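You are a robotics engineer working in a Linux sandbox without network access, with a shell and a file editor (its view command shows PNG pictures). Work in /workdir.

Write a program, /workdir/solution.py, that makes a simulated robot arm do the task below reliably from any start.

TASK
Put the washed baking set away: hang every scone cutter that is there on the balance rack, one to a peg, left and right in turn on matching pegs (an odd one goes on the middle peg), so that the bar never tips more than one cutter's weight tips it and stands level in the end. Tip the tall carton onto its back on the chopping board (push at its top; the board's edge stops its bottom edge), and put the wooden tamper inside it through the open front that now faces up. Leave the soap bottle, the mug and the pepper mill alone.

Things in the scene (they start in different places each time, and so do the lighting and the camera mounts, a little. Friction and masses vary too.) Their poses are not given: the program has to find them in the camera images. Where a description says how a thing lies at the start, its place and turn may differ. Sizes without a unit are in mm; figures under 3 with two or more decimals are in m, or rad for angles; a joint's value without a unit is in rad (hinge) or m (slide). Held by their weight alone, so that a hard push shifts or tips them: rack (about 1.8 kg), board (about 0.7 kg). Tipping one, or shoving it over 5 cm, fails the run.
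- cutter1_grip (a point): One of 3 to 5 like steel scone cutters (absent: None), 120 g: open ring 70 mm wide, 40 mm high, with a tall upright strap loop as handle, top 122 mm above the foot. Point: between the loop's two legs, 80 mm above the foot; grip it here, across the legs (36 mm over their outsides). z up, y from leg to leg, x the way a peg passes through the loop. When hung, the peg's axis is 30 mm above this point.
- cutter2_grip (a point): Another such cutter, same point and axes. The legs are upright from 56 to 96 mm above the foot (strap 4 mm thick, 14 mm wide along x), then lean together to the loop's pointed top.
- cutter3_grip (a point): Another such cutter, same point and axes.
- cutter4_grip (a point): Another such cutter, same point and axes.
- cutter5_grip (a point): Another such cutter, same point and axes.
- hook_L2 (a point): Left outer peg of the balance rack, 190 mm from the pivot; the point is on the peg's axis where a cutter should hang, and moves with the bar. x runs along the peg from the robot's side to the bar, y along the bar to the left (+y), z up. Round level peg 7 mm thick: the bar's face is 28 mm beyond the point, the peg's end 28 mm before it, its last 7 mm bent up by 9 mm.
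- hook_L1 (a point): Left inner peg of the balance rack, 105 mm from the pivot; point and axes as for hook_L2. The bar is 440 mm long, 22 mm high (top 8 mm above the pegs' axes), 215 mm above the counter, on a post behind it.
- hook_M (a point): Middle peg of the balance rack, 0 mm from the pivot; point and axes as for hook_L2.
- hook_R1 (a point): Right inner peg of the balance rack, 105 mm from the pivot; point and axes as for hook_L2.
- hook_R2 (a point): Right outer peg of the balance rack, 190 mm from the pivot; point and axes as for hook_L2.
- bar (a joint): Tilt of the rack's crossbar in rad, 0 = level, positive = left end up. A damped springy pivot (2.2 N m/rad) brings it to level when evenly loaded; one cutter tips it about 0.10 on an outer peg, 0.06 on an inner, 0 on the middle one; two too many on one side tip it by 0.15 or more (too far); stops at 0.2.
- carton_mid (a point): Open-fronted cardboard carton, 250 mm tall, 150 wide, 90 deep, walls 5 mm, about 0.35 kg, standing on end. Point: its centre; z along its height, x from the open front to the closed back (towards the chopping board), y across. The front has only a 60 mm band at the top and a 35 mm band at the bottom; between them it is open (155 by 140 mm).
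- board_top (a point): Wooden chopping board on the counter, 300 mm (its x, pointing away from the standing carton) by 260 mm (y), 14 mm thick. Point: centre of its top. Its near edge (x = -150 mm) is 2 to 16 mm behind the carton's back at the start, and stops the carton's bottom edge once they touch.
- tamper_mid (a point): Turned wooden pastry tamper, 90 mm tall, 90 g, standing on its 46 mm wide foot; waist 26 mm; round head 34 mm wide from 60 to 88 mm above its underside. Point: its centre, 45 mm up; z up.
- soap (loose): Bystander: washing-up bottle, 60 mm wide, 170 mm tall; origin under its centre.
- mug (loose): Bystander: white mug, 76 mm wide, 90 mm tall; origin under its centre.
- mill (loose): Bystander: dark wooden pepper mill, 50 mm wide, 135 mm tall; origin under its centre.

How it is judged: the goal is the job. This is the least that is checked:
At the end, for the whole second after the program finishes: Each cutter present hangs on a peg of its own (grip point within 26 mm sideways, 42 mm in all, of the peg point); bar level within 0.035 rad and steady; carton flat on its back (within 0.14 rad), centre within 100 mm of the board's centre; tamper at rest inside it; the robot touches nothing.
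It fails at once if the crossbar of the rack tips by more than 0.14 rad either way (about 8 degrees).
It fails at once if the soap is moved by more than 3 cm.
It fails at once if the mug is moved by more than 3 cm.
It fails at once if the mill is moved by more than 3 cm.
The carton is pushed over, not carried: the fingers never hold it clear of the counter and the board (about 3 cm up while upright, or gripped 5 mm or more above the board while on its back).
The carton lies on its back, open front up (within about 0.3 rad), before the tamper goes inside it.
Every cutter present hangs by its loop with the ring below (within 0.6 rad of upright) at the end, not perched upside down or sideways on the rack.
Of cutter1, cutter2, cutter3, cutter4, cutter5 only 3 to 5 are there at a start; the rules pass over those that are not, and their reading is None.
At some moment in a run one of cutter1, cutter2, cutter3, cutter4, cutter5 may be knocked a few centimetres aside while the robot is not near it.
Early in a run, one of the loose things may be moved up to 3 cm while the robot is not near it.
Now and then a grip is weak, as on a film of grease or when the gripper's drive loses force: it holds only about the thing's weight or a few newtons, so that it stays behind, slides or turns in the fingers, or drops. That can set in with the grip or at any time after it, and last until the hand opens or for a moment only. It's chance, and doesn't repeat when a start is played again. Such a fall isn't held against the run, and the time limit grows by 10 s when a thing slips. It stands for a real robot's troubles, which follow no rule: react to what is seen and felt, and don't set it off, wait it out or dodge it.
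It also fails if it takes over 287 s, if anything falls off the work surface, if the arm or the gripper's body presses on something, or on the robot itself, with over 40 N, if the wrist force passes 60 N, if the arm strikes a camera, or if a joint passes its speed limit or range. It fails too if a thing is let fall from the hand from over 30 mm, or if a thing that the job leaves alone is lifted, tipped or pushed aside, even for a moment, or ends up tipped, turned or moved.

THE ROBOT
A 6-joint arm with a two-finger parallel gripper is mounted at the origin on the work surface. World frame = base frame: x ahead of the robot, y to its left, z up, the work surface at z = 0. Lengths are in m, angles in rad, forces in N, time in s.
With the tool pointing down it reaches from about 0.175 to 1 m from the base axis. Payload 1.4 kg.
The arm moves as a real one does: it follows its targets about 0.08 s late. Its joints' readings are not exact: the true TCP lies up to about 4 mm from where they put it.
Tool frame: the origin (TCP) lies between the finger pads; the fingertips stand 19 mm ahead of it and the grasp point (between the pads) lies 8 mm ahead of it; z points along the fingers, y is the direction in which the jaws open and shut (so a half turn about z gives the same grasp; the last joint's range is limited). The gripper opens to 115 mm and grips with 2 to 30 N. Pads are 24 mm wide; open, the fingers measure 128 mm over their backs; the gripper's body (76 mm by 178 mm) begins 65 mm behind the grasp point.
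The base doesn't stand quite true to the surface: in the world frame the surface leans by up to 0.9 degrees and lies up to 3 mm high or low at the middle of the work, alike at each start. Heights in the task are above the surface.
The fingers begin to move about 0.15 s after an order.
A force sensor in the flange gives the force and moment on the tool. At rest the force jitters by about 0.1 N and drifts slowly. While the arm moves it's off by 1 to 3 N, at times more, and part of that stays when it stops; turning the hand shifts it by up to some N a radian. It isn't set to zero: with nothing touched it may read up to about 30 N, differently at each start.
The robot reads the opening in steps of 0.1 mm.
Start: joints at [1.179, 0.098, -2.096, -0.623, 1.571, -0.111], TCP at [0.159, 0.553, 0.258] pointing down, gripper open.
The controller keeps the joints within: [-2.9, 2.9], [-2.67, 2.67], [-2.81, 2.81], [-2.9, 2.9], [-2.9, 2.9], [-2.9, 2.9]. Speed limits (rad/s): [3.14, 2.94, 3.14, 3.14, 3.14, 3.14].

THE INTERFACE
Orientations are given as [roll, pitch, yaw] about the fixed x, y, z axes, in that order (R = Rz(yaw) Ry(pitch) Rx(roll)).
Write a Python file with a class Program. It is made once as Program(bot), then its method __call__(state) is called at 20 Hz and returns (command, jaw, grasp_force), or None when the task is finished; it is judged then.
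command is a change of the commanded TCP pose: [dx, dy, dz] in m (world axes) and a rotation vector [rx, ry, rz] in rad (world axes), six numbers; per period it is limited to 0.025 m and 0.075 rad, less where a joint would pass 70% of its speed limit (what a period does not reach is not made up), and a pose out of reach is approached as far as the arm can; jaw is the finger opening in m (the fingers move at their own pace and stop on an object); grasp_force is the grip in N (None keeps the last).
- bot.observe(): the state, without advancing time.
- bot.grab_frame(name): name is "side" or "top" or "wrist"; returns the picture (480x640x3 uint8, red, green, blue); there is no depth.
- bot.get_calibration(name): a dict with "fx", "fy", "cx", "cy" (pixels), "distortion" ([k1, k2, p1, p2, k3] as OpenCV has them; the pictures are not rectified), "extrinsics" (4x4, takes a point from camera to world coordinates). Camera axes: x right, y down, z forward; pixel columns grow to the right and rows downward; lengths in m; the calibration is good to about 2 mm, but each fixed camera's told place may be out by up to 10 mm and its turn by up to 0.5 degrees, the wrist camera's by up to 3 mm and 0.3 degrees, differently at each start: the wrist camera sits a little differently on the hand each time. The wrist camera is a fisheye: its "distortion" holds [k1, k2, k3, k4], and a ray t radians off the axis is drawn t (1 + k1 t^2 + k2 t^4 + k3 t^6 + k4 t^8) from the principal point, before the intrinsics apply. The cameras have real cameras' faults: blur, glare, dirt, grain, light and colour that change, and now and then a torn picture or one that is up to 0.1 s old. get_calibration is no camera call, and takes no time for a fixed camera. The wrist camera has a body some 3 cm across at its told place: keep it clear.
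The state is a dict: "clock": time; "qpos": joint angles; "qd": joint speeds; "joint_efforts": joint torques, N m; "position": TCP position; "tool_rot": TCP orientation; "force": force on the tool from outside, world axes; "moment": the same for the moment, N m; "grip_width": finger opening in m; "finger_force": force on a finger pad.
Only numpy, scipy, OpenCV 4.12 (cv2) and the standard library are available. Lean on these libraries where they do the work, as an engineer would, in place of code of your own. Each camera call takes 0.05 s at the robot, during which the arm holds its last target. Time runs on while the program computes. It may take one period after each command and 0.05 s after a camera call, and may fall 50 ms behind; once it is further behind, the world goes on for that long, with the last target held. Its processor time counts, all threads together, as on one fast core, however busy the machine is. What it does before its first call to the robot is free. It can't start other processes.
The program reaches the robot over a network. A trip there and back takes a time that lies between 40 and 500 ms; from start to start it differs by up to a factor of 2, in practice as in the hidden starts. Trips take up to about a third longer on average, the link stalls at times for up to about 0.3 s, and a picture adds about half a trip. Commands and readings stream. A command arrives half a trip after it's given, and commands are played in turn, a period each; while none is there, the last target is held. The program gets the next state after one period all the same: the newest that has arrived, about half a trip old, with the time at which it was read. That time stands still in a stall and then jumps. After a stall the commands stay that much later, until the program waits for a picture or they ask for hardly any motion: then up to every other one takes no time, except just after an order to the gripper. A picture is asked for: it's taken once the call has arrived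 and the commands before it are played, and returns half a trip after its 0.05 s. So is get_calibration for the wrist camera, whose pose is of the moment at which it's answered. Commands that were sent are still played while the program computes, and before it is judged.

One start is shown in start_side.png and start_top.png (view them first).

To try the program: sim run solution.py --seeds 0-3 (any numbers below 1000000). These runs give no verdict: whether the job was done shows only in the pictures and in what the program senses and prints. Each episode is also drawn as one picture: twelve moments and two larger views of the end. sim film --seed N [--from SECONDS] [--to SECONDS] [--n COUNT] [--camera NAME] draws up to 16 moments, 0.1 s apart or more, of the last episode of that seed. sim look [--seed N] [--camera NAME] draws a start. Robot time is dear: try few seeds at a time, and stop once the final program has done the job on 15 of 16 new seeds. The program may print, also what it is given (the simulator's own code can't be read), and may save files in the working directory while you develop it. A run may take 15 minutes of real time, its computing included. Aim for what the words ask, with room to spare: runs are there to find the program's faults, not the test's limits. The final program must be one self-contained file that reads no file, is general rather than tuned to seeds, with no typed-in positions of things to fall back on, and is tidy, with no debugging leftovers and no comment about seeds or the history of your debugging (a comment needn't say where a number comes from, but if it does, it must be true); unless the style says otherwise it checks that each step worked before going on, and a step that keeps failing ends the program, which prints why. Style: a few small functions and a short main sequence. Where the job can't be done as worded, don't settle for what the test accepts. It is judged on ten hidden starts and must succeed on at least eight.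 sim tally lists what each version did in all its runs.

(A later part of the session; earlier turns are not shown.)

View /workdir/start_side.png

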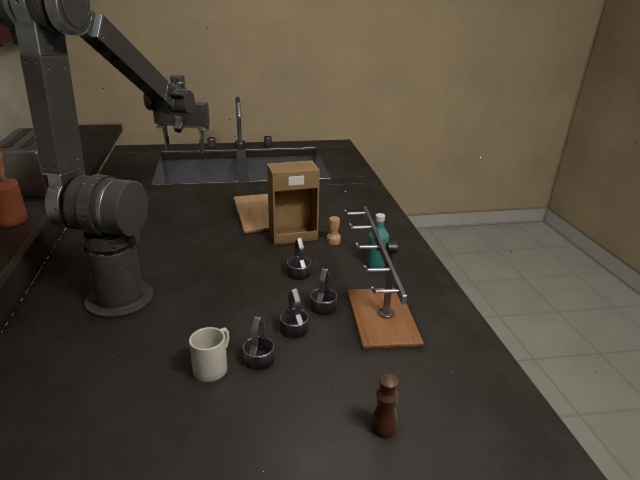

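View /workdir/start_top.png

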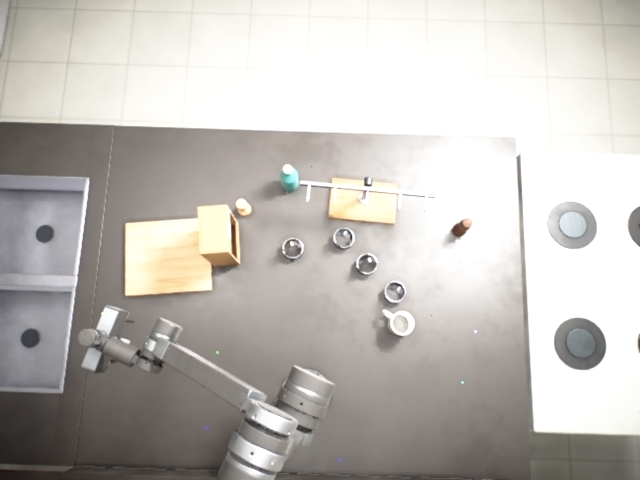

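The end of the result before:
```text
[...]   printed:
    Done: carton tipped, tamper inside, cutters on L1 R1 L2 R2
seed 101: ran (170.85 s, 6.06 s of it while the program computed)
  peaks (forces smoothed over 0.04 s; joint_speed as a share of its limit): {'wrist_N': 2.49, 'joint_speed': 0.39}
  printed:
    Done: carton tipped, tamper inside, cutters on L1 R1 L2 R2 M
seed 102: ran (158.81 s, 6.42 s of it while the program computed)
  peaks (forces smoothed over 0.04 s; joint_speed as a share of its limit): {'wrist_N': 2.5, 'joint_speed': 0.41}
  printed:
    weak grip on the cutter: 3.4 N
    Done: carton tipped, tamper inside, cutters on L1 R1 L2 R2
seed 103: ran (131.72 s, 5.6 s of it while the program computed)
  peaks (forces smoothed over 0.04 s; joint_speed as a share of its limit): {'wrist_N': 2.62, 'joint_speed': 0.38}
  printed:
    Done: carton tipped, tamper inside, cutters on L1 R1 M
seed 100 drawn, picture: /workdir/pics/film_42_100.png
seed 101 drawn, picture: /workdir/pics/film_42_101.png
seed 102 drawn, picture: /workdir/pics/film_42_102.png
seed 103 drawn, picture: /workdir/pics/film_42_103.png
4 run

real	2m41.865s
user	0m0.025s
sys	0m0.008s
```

```bash
cd /workdir && cat > ends.py <<'E'
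import cv2,sys,glob,os,numpy as np
out=[]
for s in sys.argv[1:]:
    f=max(glob.glob(f'pics/film_*_{s}.png'),key=os.path.getmtime);im=cv2.imread(f)
    row=np.hstack([np.vstack([im[:225,:300],im[450:675,900:]]),im[675:]])
    out.append(np.uint8(255*(row/255)**.8))
cv2.imwrite('a.png',np.vstack(out))
E
python3 ends.py 100 101 102 103; sim tally | tail -2
```

View /workdir/a.png

```text
version 22, drop.py: 1 runs, on seeds 3; peak wrist force 3 N, highest fall 54 mm, largest shift of a thing to be left alone 0 mm
version 23, solution.py as it stands: 4 runs, on seeds 100-103; peak wrist force 3 N, highest fall 3 mm, largest shift of a thing to be left alone 0 mm
```

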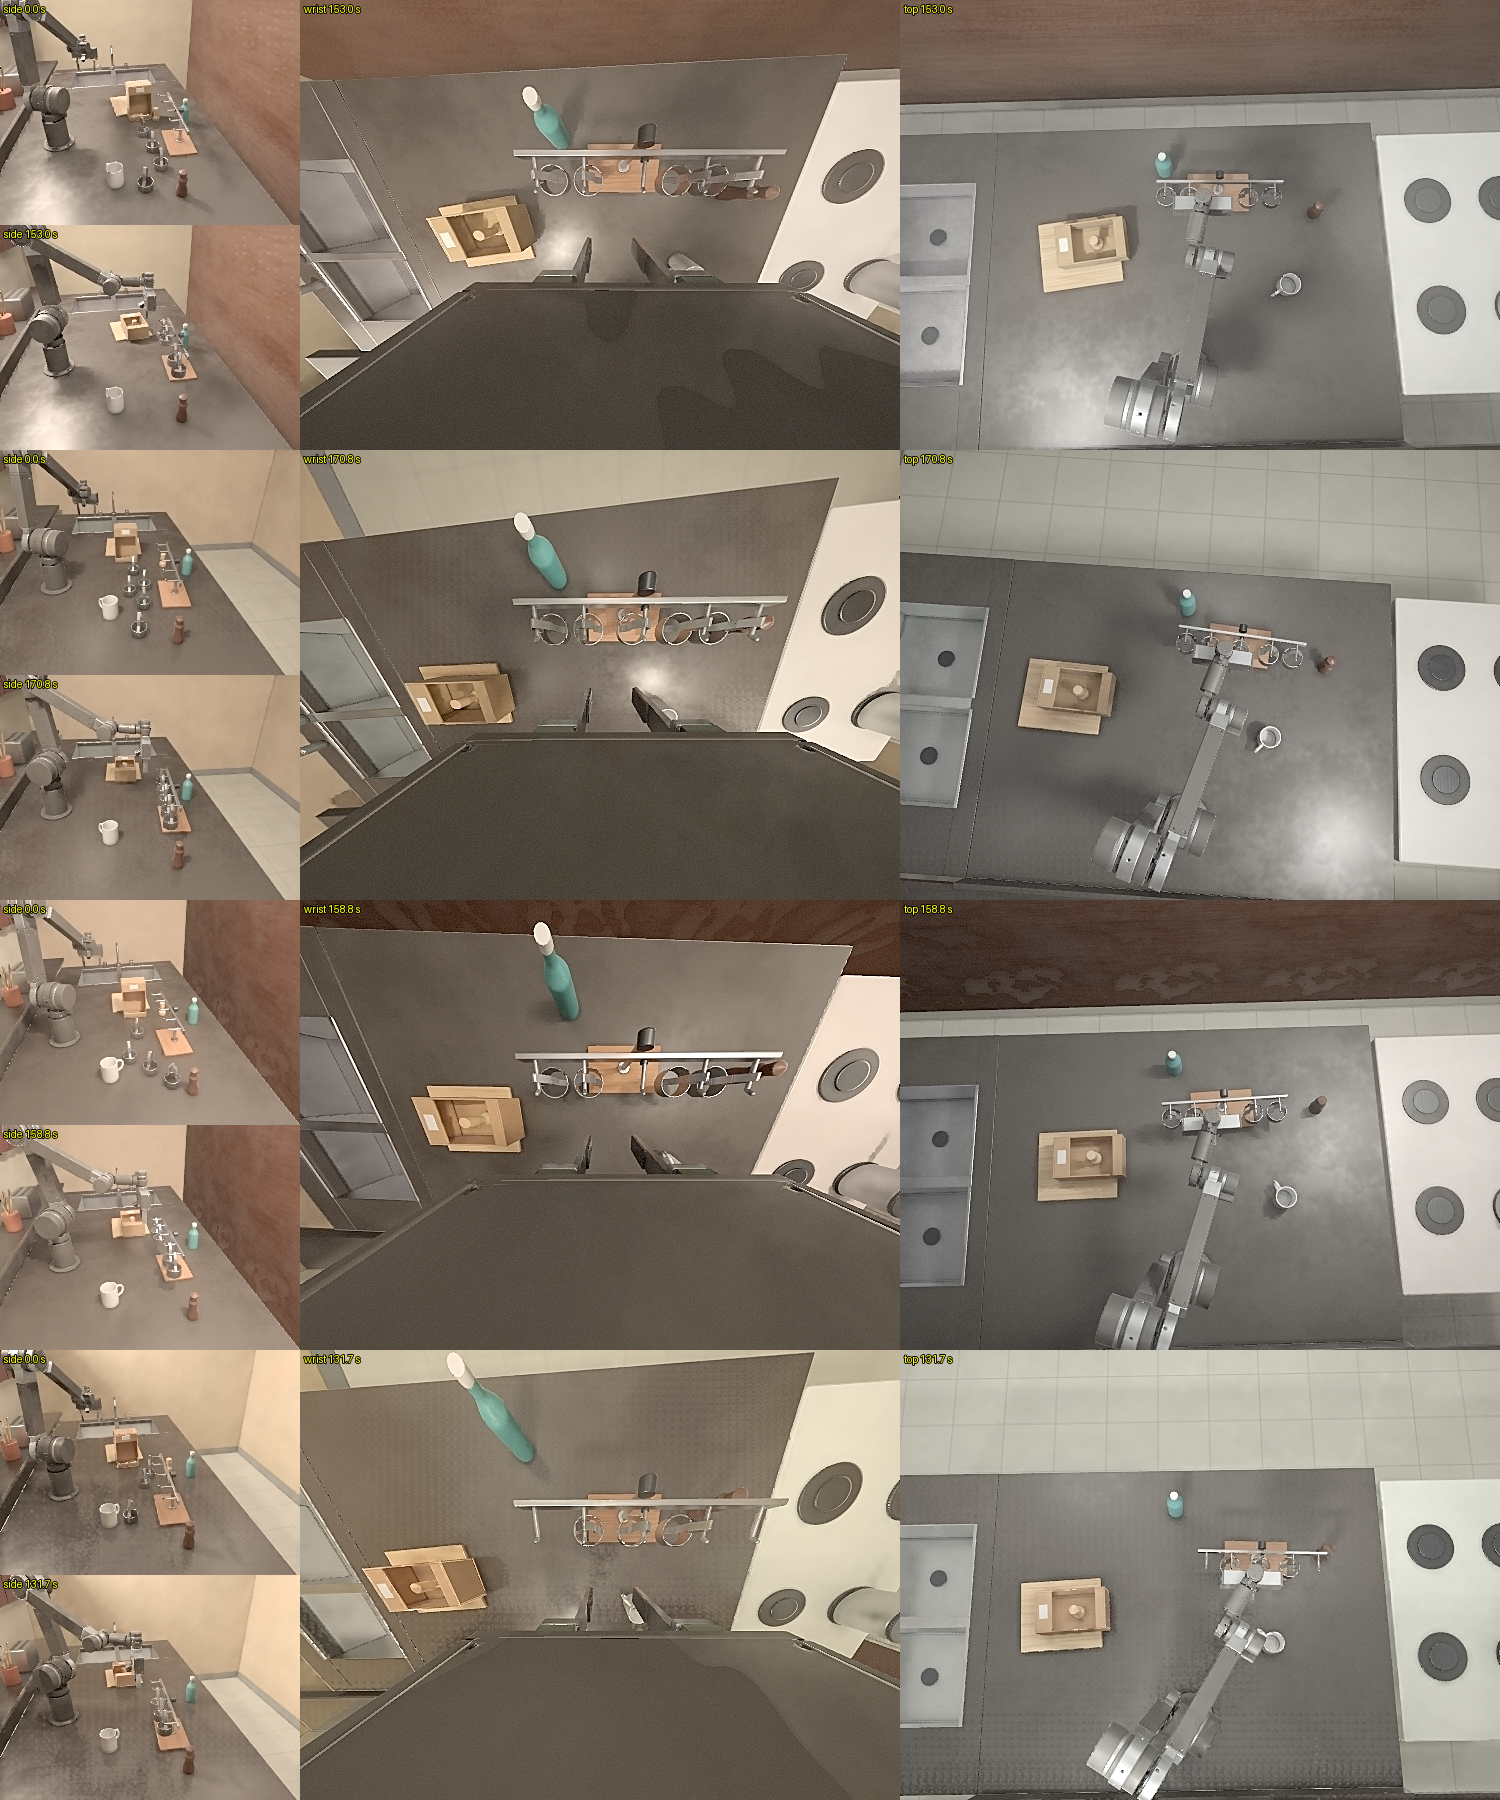

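```bash
cd /workdir && sim run solution.py --seeds 104-107 && python3 ends.py 104 105 106 107; sim tally | tail -1
```

View /workdir/a.png

```text
seed 104: ran (155.22 s, 6.57 s of it while the program computed)
  peaks (forces smoothed over 0.04 s; joint_speed as a share of its limit): {'wrist_N': 2.5, 'joint_speed': 0.39}
  printed:
    Done: carton tipped, tamper inside, cutters on L1 R1 L2 R2
seed 105: ran (132.77 s, 5.79 s of it while the program computed)
  peaks (forces smoothed over 0.04 s; joint_speed as a share of its limit): {'wrist_N': 1.97, 'joint_speed': 0.52}
  printed:
    weak grip on the tamper: 10.0 N
    Done: carton tipped, tamper inside, cutters on L1 R1 M
seed 106: ran (192.79 s, 7.72 s of it while the program computed)
  peaks (forces smoothed over 0.04 s; joint_speed as a share of its limit): {'wrist_N': 2.25, 'joint_speed': 0.43}
  printed:
    Done: carton tipped, tamper inside, cutters on L1 R1 L2 R2 M
seed 107: ran (167.17 s, 6.36 s of it while the program computed)
  peaks (forces smoothed over 0.04 s; joint_speed as a share of its limit): {'wrist_N': 2.26, 'joint_speed': 0.39}
  printed:
    Done: carton tipped, tamper inside, cutters on L1 R1 L2 R2 M
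seed 104 drawn, picture: /workdir/pics/film_46_104.png
seed 105 drawn, picture: /workdir/pics/film_46_105.png
seed 106 drawn, picture: /workdir/pics/film_46_106.png
seed 107 drawn, picture: /workdir/pics/film_46_107.png
4 run
version 23, solution.py as it stands: 8 runs, on seeds 100-107; peak wrist force 3 N, highest fall 4 mm, largest shift of a thing to be left alone 0 mm
```

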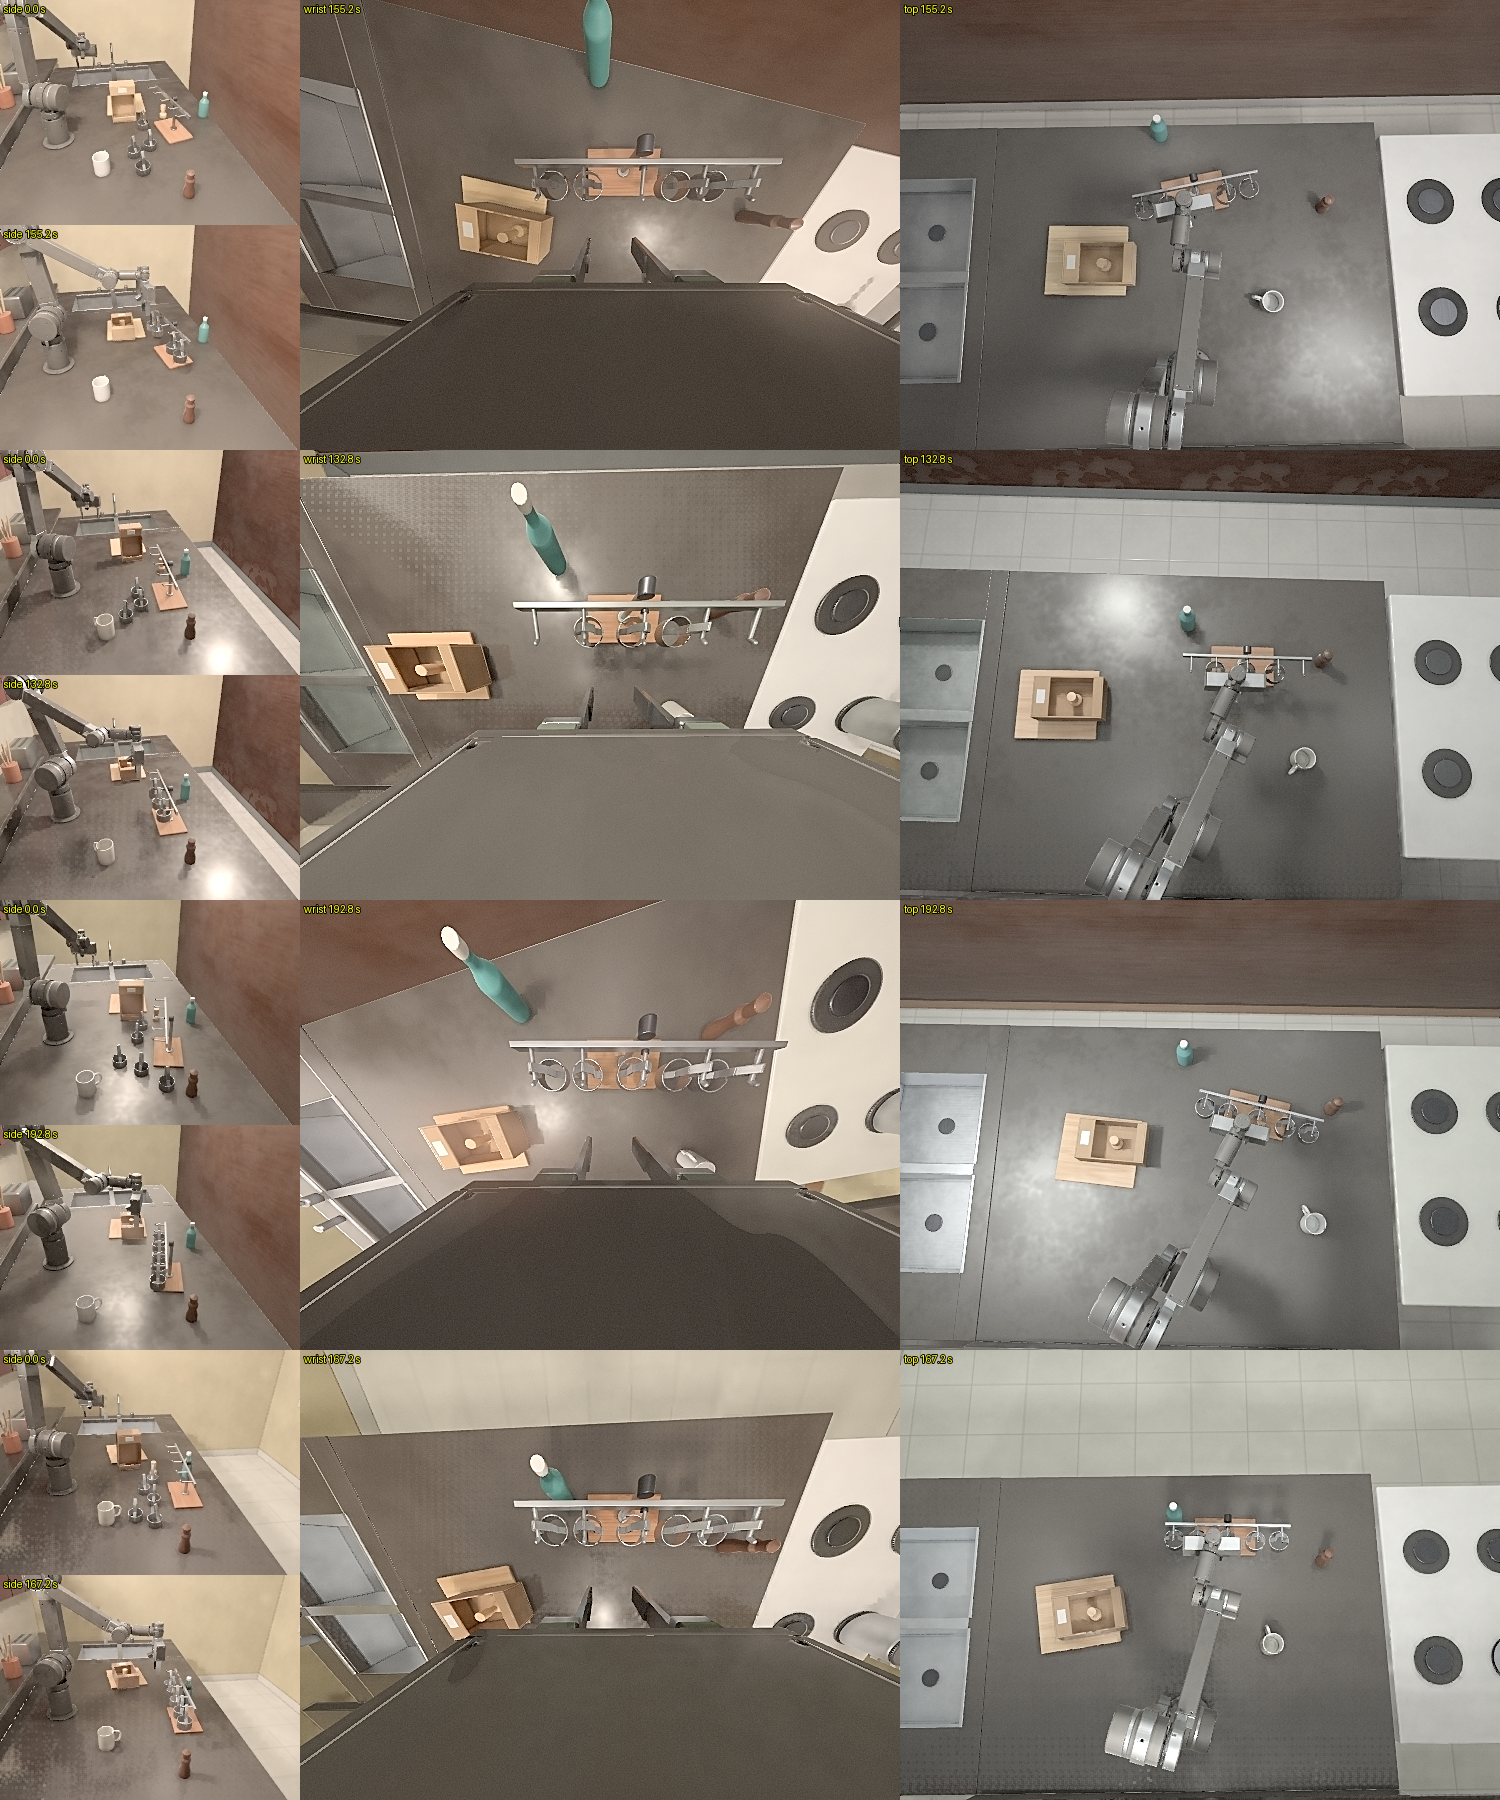

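```bash
cd /workdir && sim run solution.py --seeds 108-111 && python3 ends.py 108 109 110 111; sim tally | tail -1
```

View /workdir/a.png

```text
seed 108: ran (151.02 s, 5.93 s of it while the program computed)
  peaks (forces smoothed over 0.04 s; joint_speed as a share of its limit): {'wrist_N': 2.52, 'joint_speed': 0.38}
  printed:
    Done: carton tipped, tamper inside, cutters on L1 R1 L2 R2
seed 109: ran (170.19 s, 5.94 s of it while the program computed)
  peaks (forces smoothed over 0.04 s; joint_speed as a share of its limit): {'wrist_N': 2.24, 'joint_speed': 0.38}
  printed:
    weak grip on the cutter: 3.3 N
    Done: carton tipped, tamper inside, cutters on L1 R1 L2 R2 M
seed 110: ran (153.57 s, 5.85 s of it while the program computed)
  peaks (forces smoothed over 0.04 s; joint_speed as a share of its limit): {'wrist_N': 2.19, 'joint_speed': 0.46}
  printed:
    Done: carton tipped, tamper inside, cutters on L1 R1 L2 R2
seed 111: ran (129.38 s, 5.75 s of it while the program computed)
  peaks (forces smoothed over 0.04 s; joint_speed as a share of its limit): {'wrist_N': 2.29, 'joint_speed': 0.39}
  printed:
    weak grip on the cutter: 7.5 N
    Done: carton tipped, tamper inside, cutters on L1 R1 M
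seed 108 drawn, picture: /workdir/pics/film_50_108.png
seed 109 drawn, picture: /workdir/pics/film_50_109.png
seed 110 drawn, picture: /workdir/pics/film_50_110.png
seed 111 drawn, picture: /workdir/pics/film_50_111.png
4 run
version 23, solution.py as it stands: 12 runs, on seeds 100-111; peak wrist force 3 N, highest fall 4 mm, largest shift of a thing to be left alone 0 mm
```

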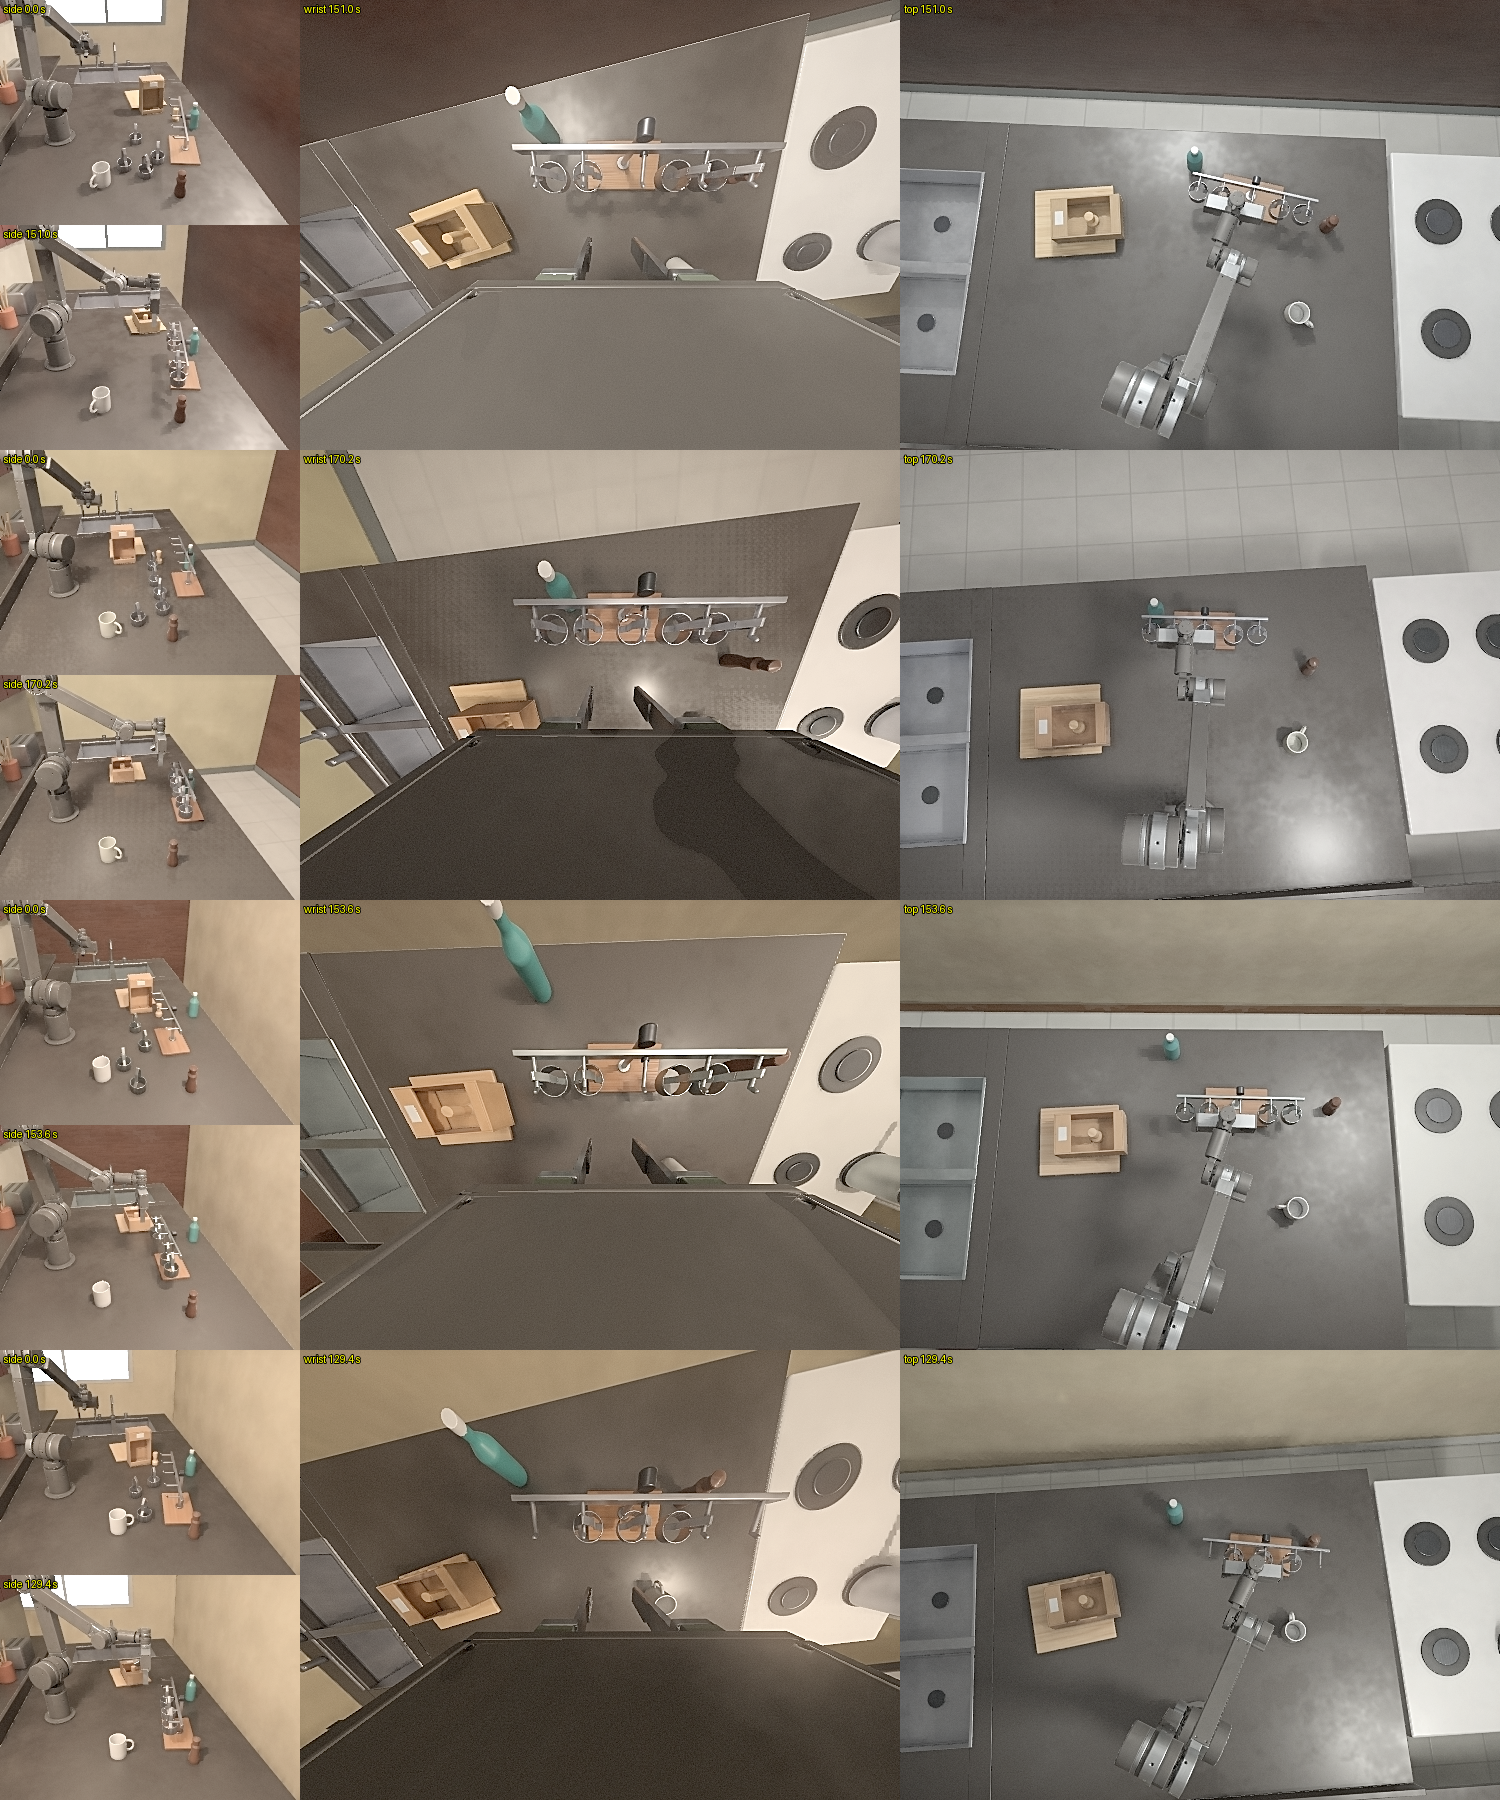

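```bash
cd /workdir && sim run solution.py --seeds 112-115 && python3 ends.py 112 113 114 115; sim tally
```

View /workdir/a.png

```text
seed 112: ran (129.43 s, 5.84 s of it while the program computed)
  peaks (forces smoothed over 0.04 s; joint_speed as a share of its limit): {'wrist_N': 2.61, 'joint_speed': 0.48}
  printed:
    Done: carton tipped, tamper inside, cutters on L1 R1 M
seed 113: ran (159.62 s, 6.67 s of it while the program computed)
  peaks (forces smoothed over 0.04 s; joint_speed as a share of its limit): {'wrist_N': 2.03, 'joint_speed': 0.5}
  printed:
    Done: carton tipped, tamper inside, cutters on L1 R1 M
seed 114: ran (176.23 s, 6.64 s of it while the program computed)
  peaks (forces smoothed over 0.04 s; joint_speed as a share of its limit): {'wrist_N': 2.27, 'joint_speed': 0.42}
  printed:
    Done: carton tipped, tamper inside, cutters on L1 R1 L2 R2
seed 115: ran (195.53 s, 7.22 s of it while the program computed)
  peaks (forces smoothed over 0.04 s; joint_speed as a share of its limit): {'wrist_N': 2.8, 'joint_speed': 0.45}
  printed:
    Done: carton tipped, tamper inside, cutters on L1 R1 L2 R2 M
seed 112 drawn, picture: /workdir/pics/film_54_112.png
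seed 113 drawn, picture: /workdir/pics/film_54_113.png
seed 114 drawn, picture: /workdir/pics/film_54_114.png
seed 115 drawn, picture: /workdir/pics/film_54_115.png
4 run
versions 1-11: 19 runs
version 12, drop.py: 1 runs, on seeds 11; peak wrist force 2 N, highest fall 34 mm, largest shift of a thing to be left alone 0 mm
version 13, drop.py: 1 runs, on seeds 12; peak wrist force 1 N, highest fall 3 mm, largest shift of a thing to be left alone 0 mm
version 14, drop.py: 1 runs, on seeds 11; peak wrist force 2 N, highest fall 36 mm, largest shift of a thing to be left alone 0 mm
version 15, drop.py: 1 runs, on seeds 12; peak wrist force 2 N, highest fall 55 mm, largest shift of a thing to be left alone 0 mm
version 16, drop.py: 1 runs, on seeds 12; peak wrist force 2 N, highest fall 51 mm, largest shift of a thing to be left alone 0 mm
version 17, dev.py: 4 runs, on seeds 20-23; peak wrist force 3 N, highest fall 37 mm, largest shift of a thing to be left alone 0 mm
version 18, dev.py: 5 runs, on seeds 22-23,909,918-919; peak wrist force 2 N, highest fall 3 mm, largest shift of a thing to be left alone 0 mm
version 19, dev.py: 2 runs, on seeds 919,922; peak wrist force 3 N, highest fall 3 mm, largest shift of a thing to be left alone 0 mm
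version 20, drop.py: 1 runs, on seeds 909; peak wrist force 3 N, highest fall 114 mm, largest shift of a thing to be left alone 0 mm
version 21, drop.py: 1 runs, on seeds 3; peak wrist force 3 N, highest fall 95 mm, largest shift of a thing to be left alone 0 mm
version 22, drop.py: 1 runs, on seeds 3; peak wrist force 3 N, highest fall 54 mm, largest shift of a thing to be left alone 0 mm
version 23, solution.py as it stands: 16 runs, on seeds 100-115; peak wrist force 3 N, highest fall 5 mm, largest shift of a thing to be left alone 0 mm
```

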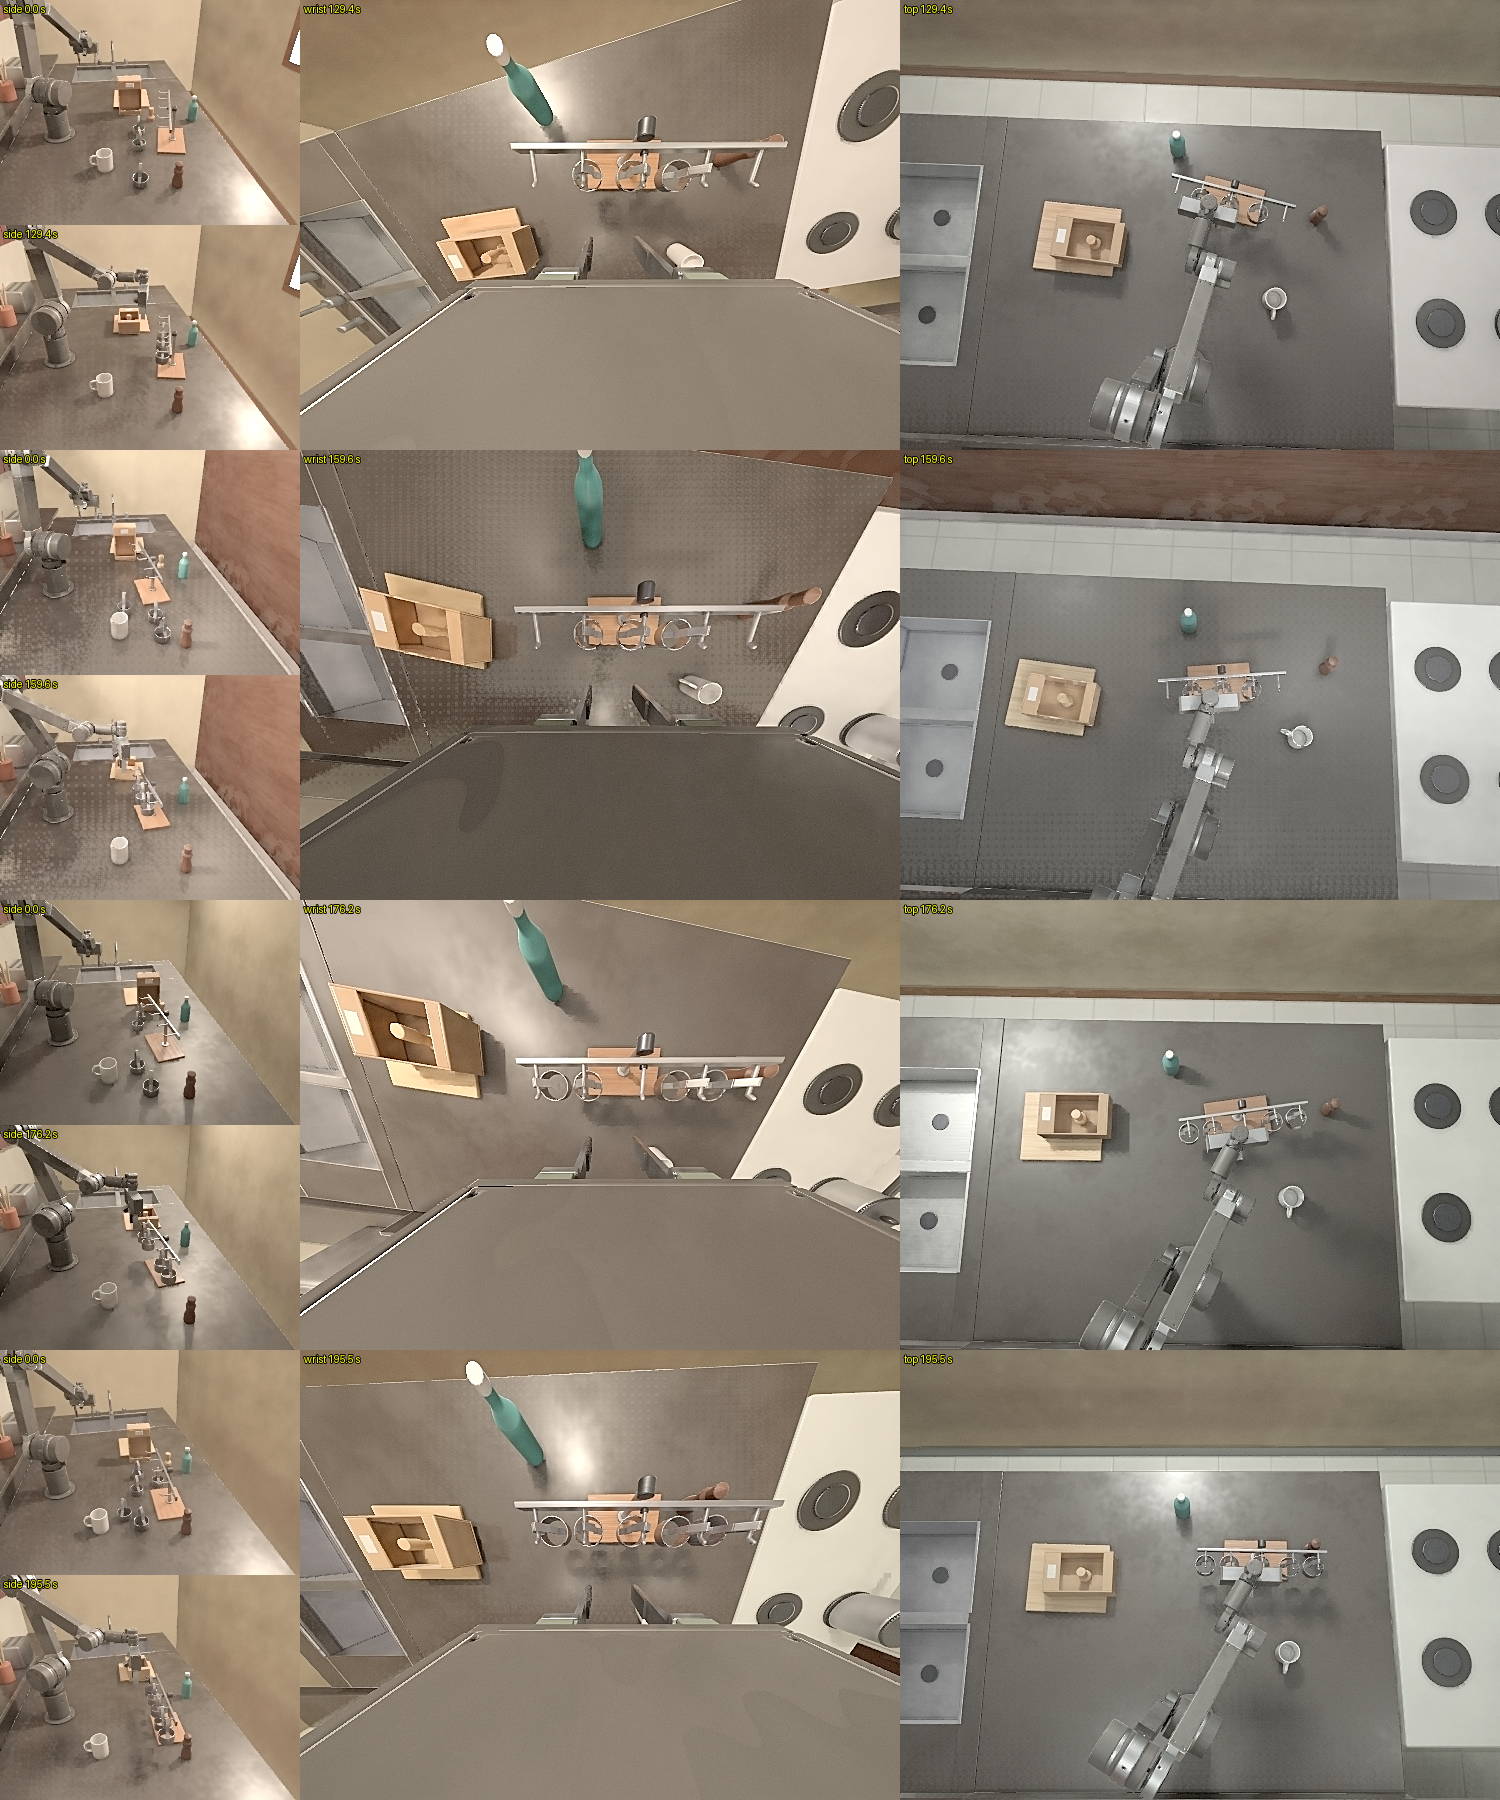

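```bash
cd /workdir && grep -nE "seed|open\(|pickle|debug|TODO" solution.py; grep -n "print(" solution.py; grep -nE "^(import|from) " solution.py; wc -l solution.py; grep -nE "#" solution.py | grep -v -- "-----" | tail -22
```

```text
721:            print(f"weak grip on the {kind.name}: {force:.1f} N")
766:            print("Stopped:", why)
776:        print("Done: carton tipped, tamper inside, cutters on", *self.hung)
785:                print(f"{step.__name__}, {self.state['clock']:.0f} s: {why}")
6:from collections import namedtuple
7:from itertools import product
9:import cv2
10:import numpy as np
11:from scipy.ndimage import maximum_filter
12:from scipy.optimize import linear_sum_assignment
13:from scipy.spatial import cKDTree
14:from scipy.spatial.distance import cdist
15:from scipy.spatial.transform import Rotation as Rot
1139 solution.py
31:JAW, FORCE = .076, 20.      # usual opening, and grip in N
32:ROOM, TIGHT = .015, .004    # clearance wanted, and least clearance accepted
33:LIMITS = (2.8, 2.6, 2.74, 2.8, 2.8, 2.8)    # the joints' ranges, less a margin
36:# Where to search: the counter as a grid, and the middle and half range of two poses.
140:                     (640, 400), (640, 480), (0, 480)])    # the gripper's body, in pixels
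207:# A model gives the short lines (start, end, shine) seen from an eye in its own frame.
328:# What is picked up: its line model, points of its body, the grasp point in its frame,
329:# its width there, and the least score at which it counts as seen.
340:Load = namedtuple("Load", "kind offset turn width floor")    # a thing as the hand took it
484:# Obstacles are rows of spheres (x, y, z, radius).
506:    return np.array([[(0, 0, -.105), (.022, .089, .04)],             # body
507:                     [(-.038, 0, -.097), (.018, .02, .029)],         # bracket on its back
508:                     [(0, 0, -.195), (.03, .03, .05)],               # wrist
509:                     [(.066, -.018, -.139), (.018, .018, .018)]]     # camera
527:    closer = passing[passing < passing[0] - .002]    # a neighbour it stands by does not count
732:        pose, score = slid if slid[1] > 1.5 * close[1] else close    # part of an outline fits too
995:            if (yield from self.tamper_inside()):    # it may have dropped in
1002:        if kind is FALLEN_TAMPER:    # lengthwise, and from high enough for the hand to clear the rim
1031:            yield from self.set_upright(self.hand)    # in the open, for a better grip
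1092:        hand = [(0, -.07, .17), (.05, 0, .2), (0, .07, .17)]    # the body's ends and the camera
1121:            if to_local(self.rack, self.point)[0] < -.018:    # not yet over the peg
1131:        if len(self.hung) == 2:    # count again, as the count decides the remaining pegs
```

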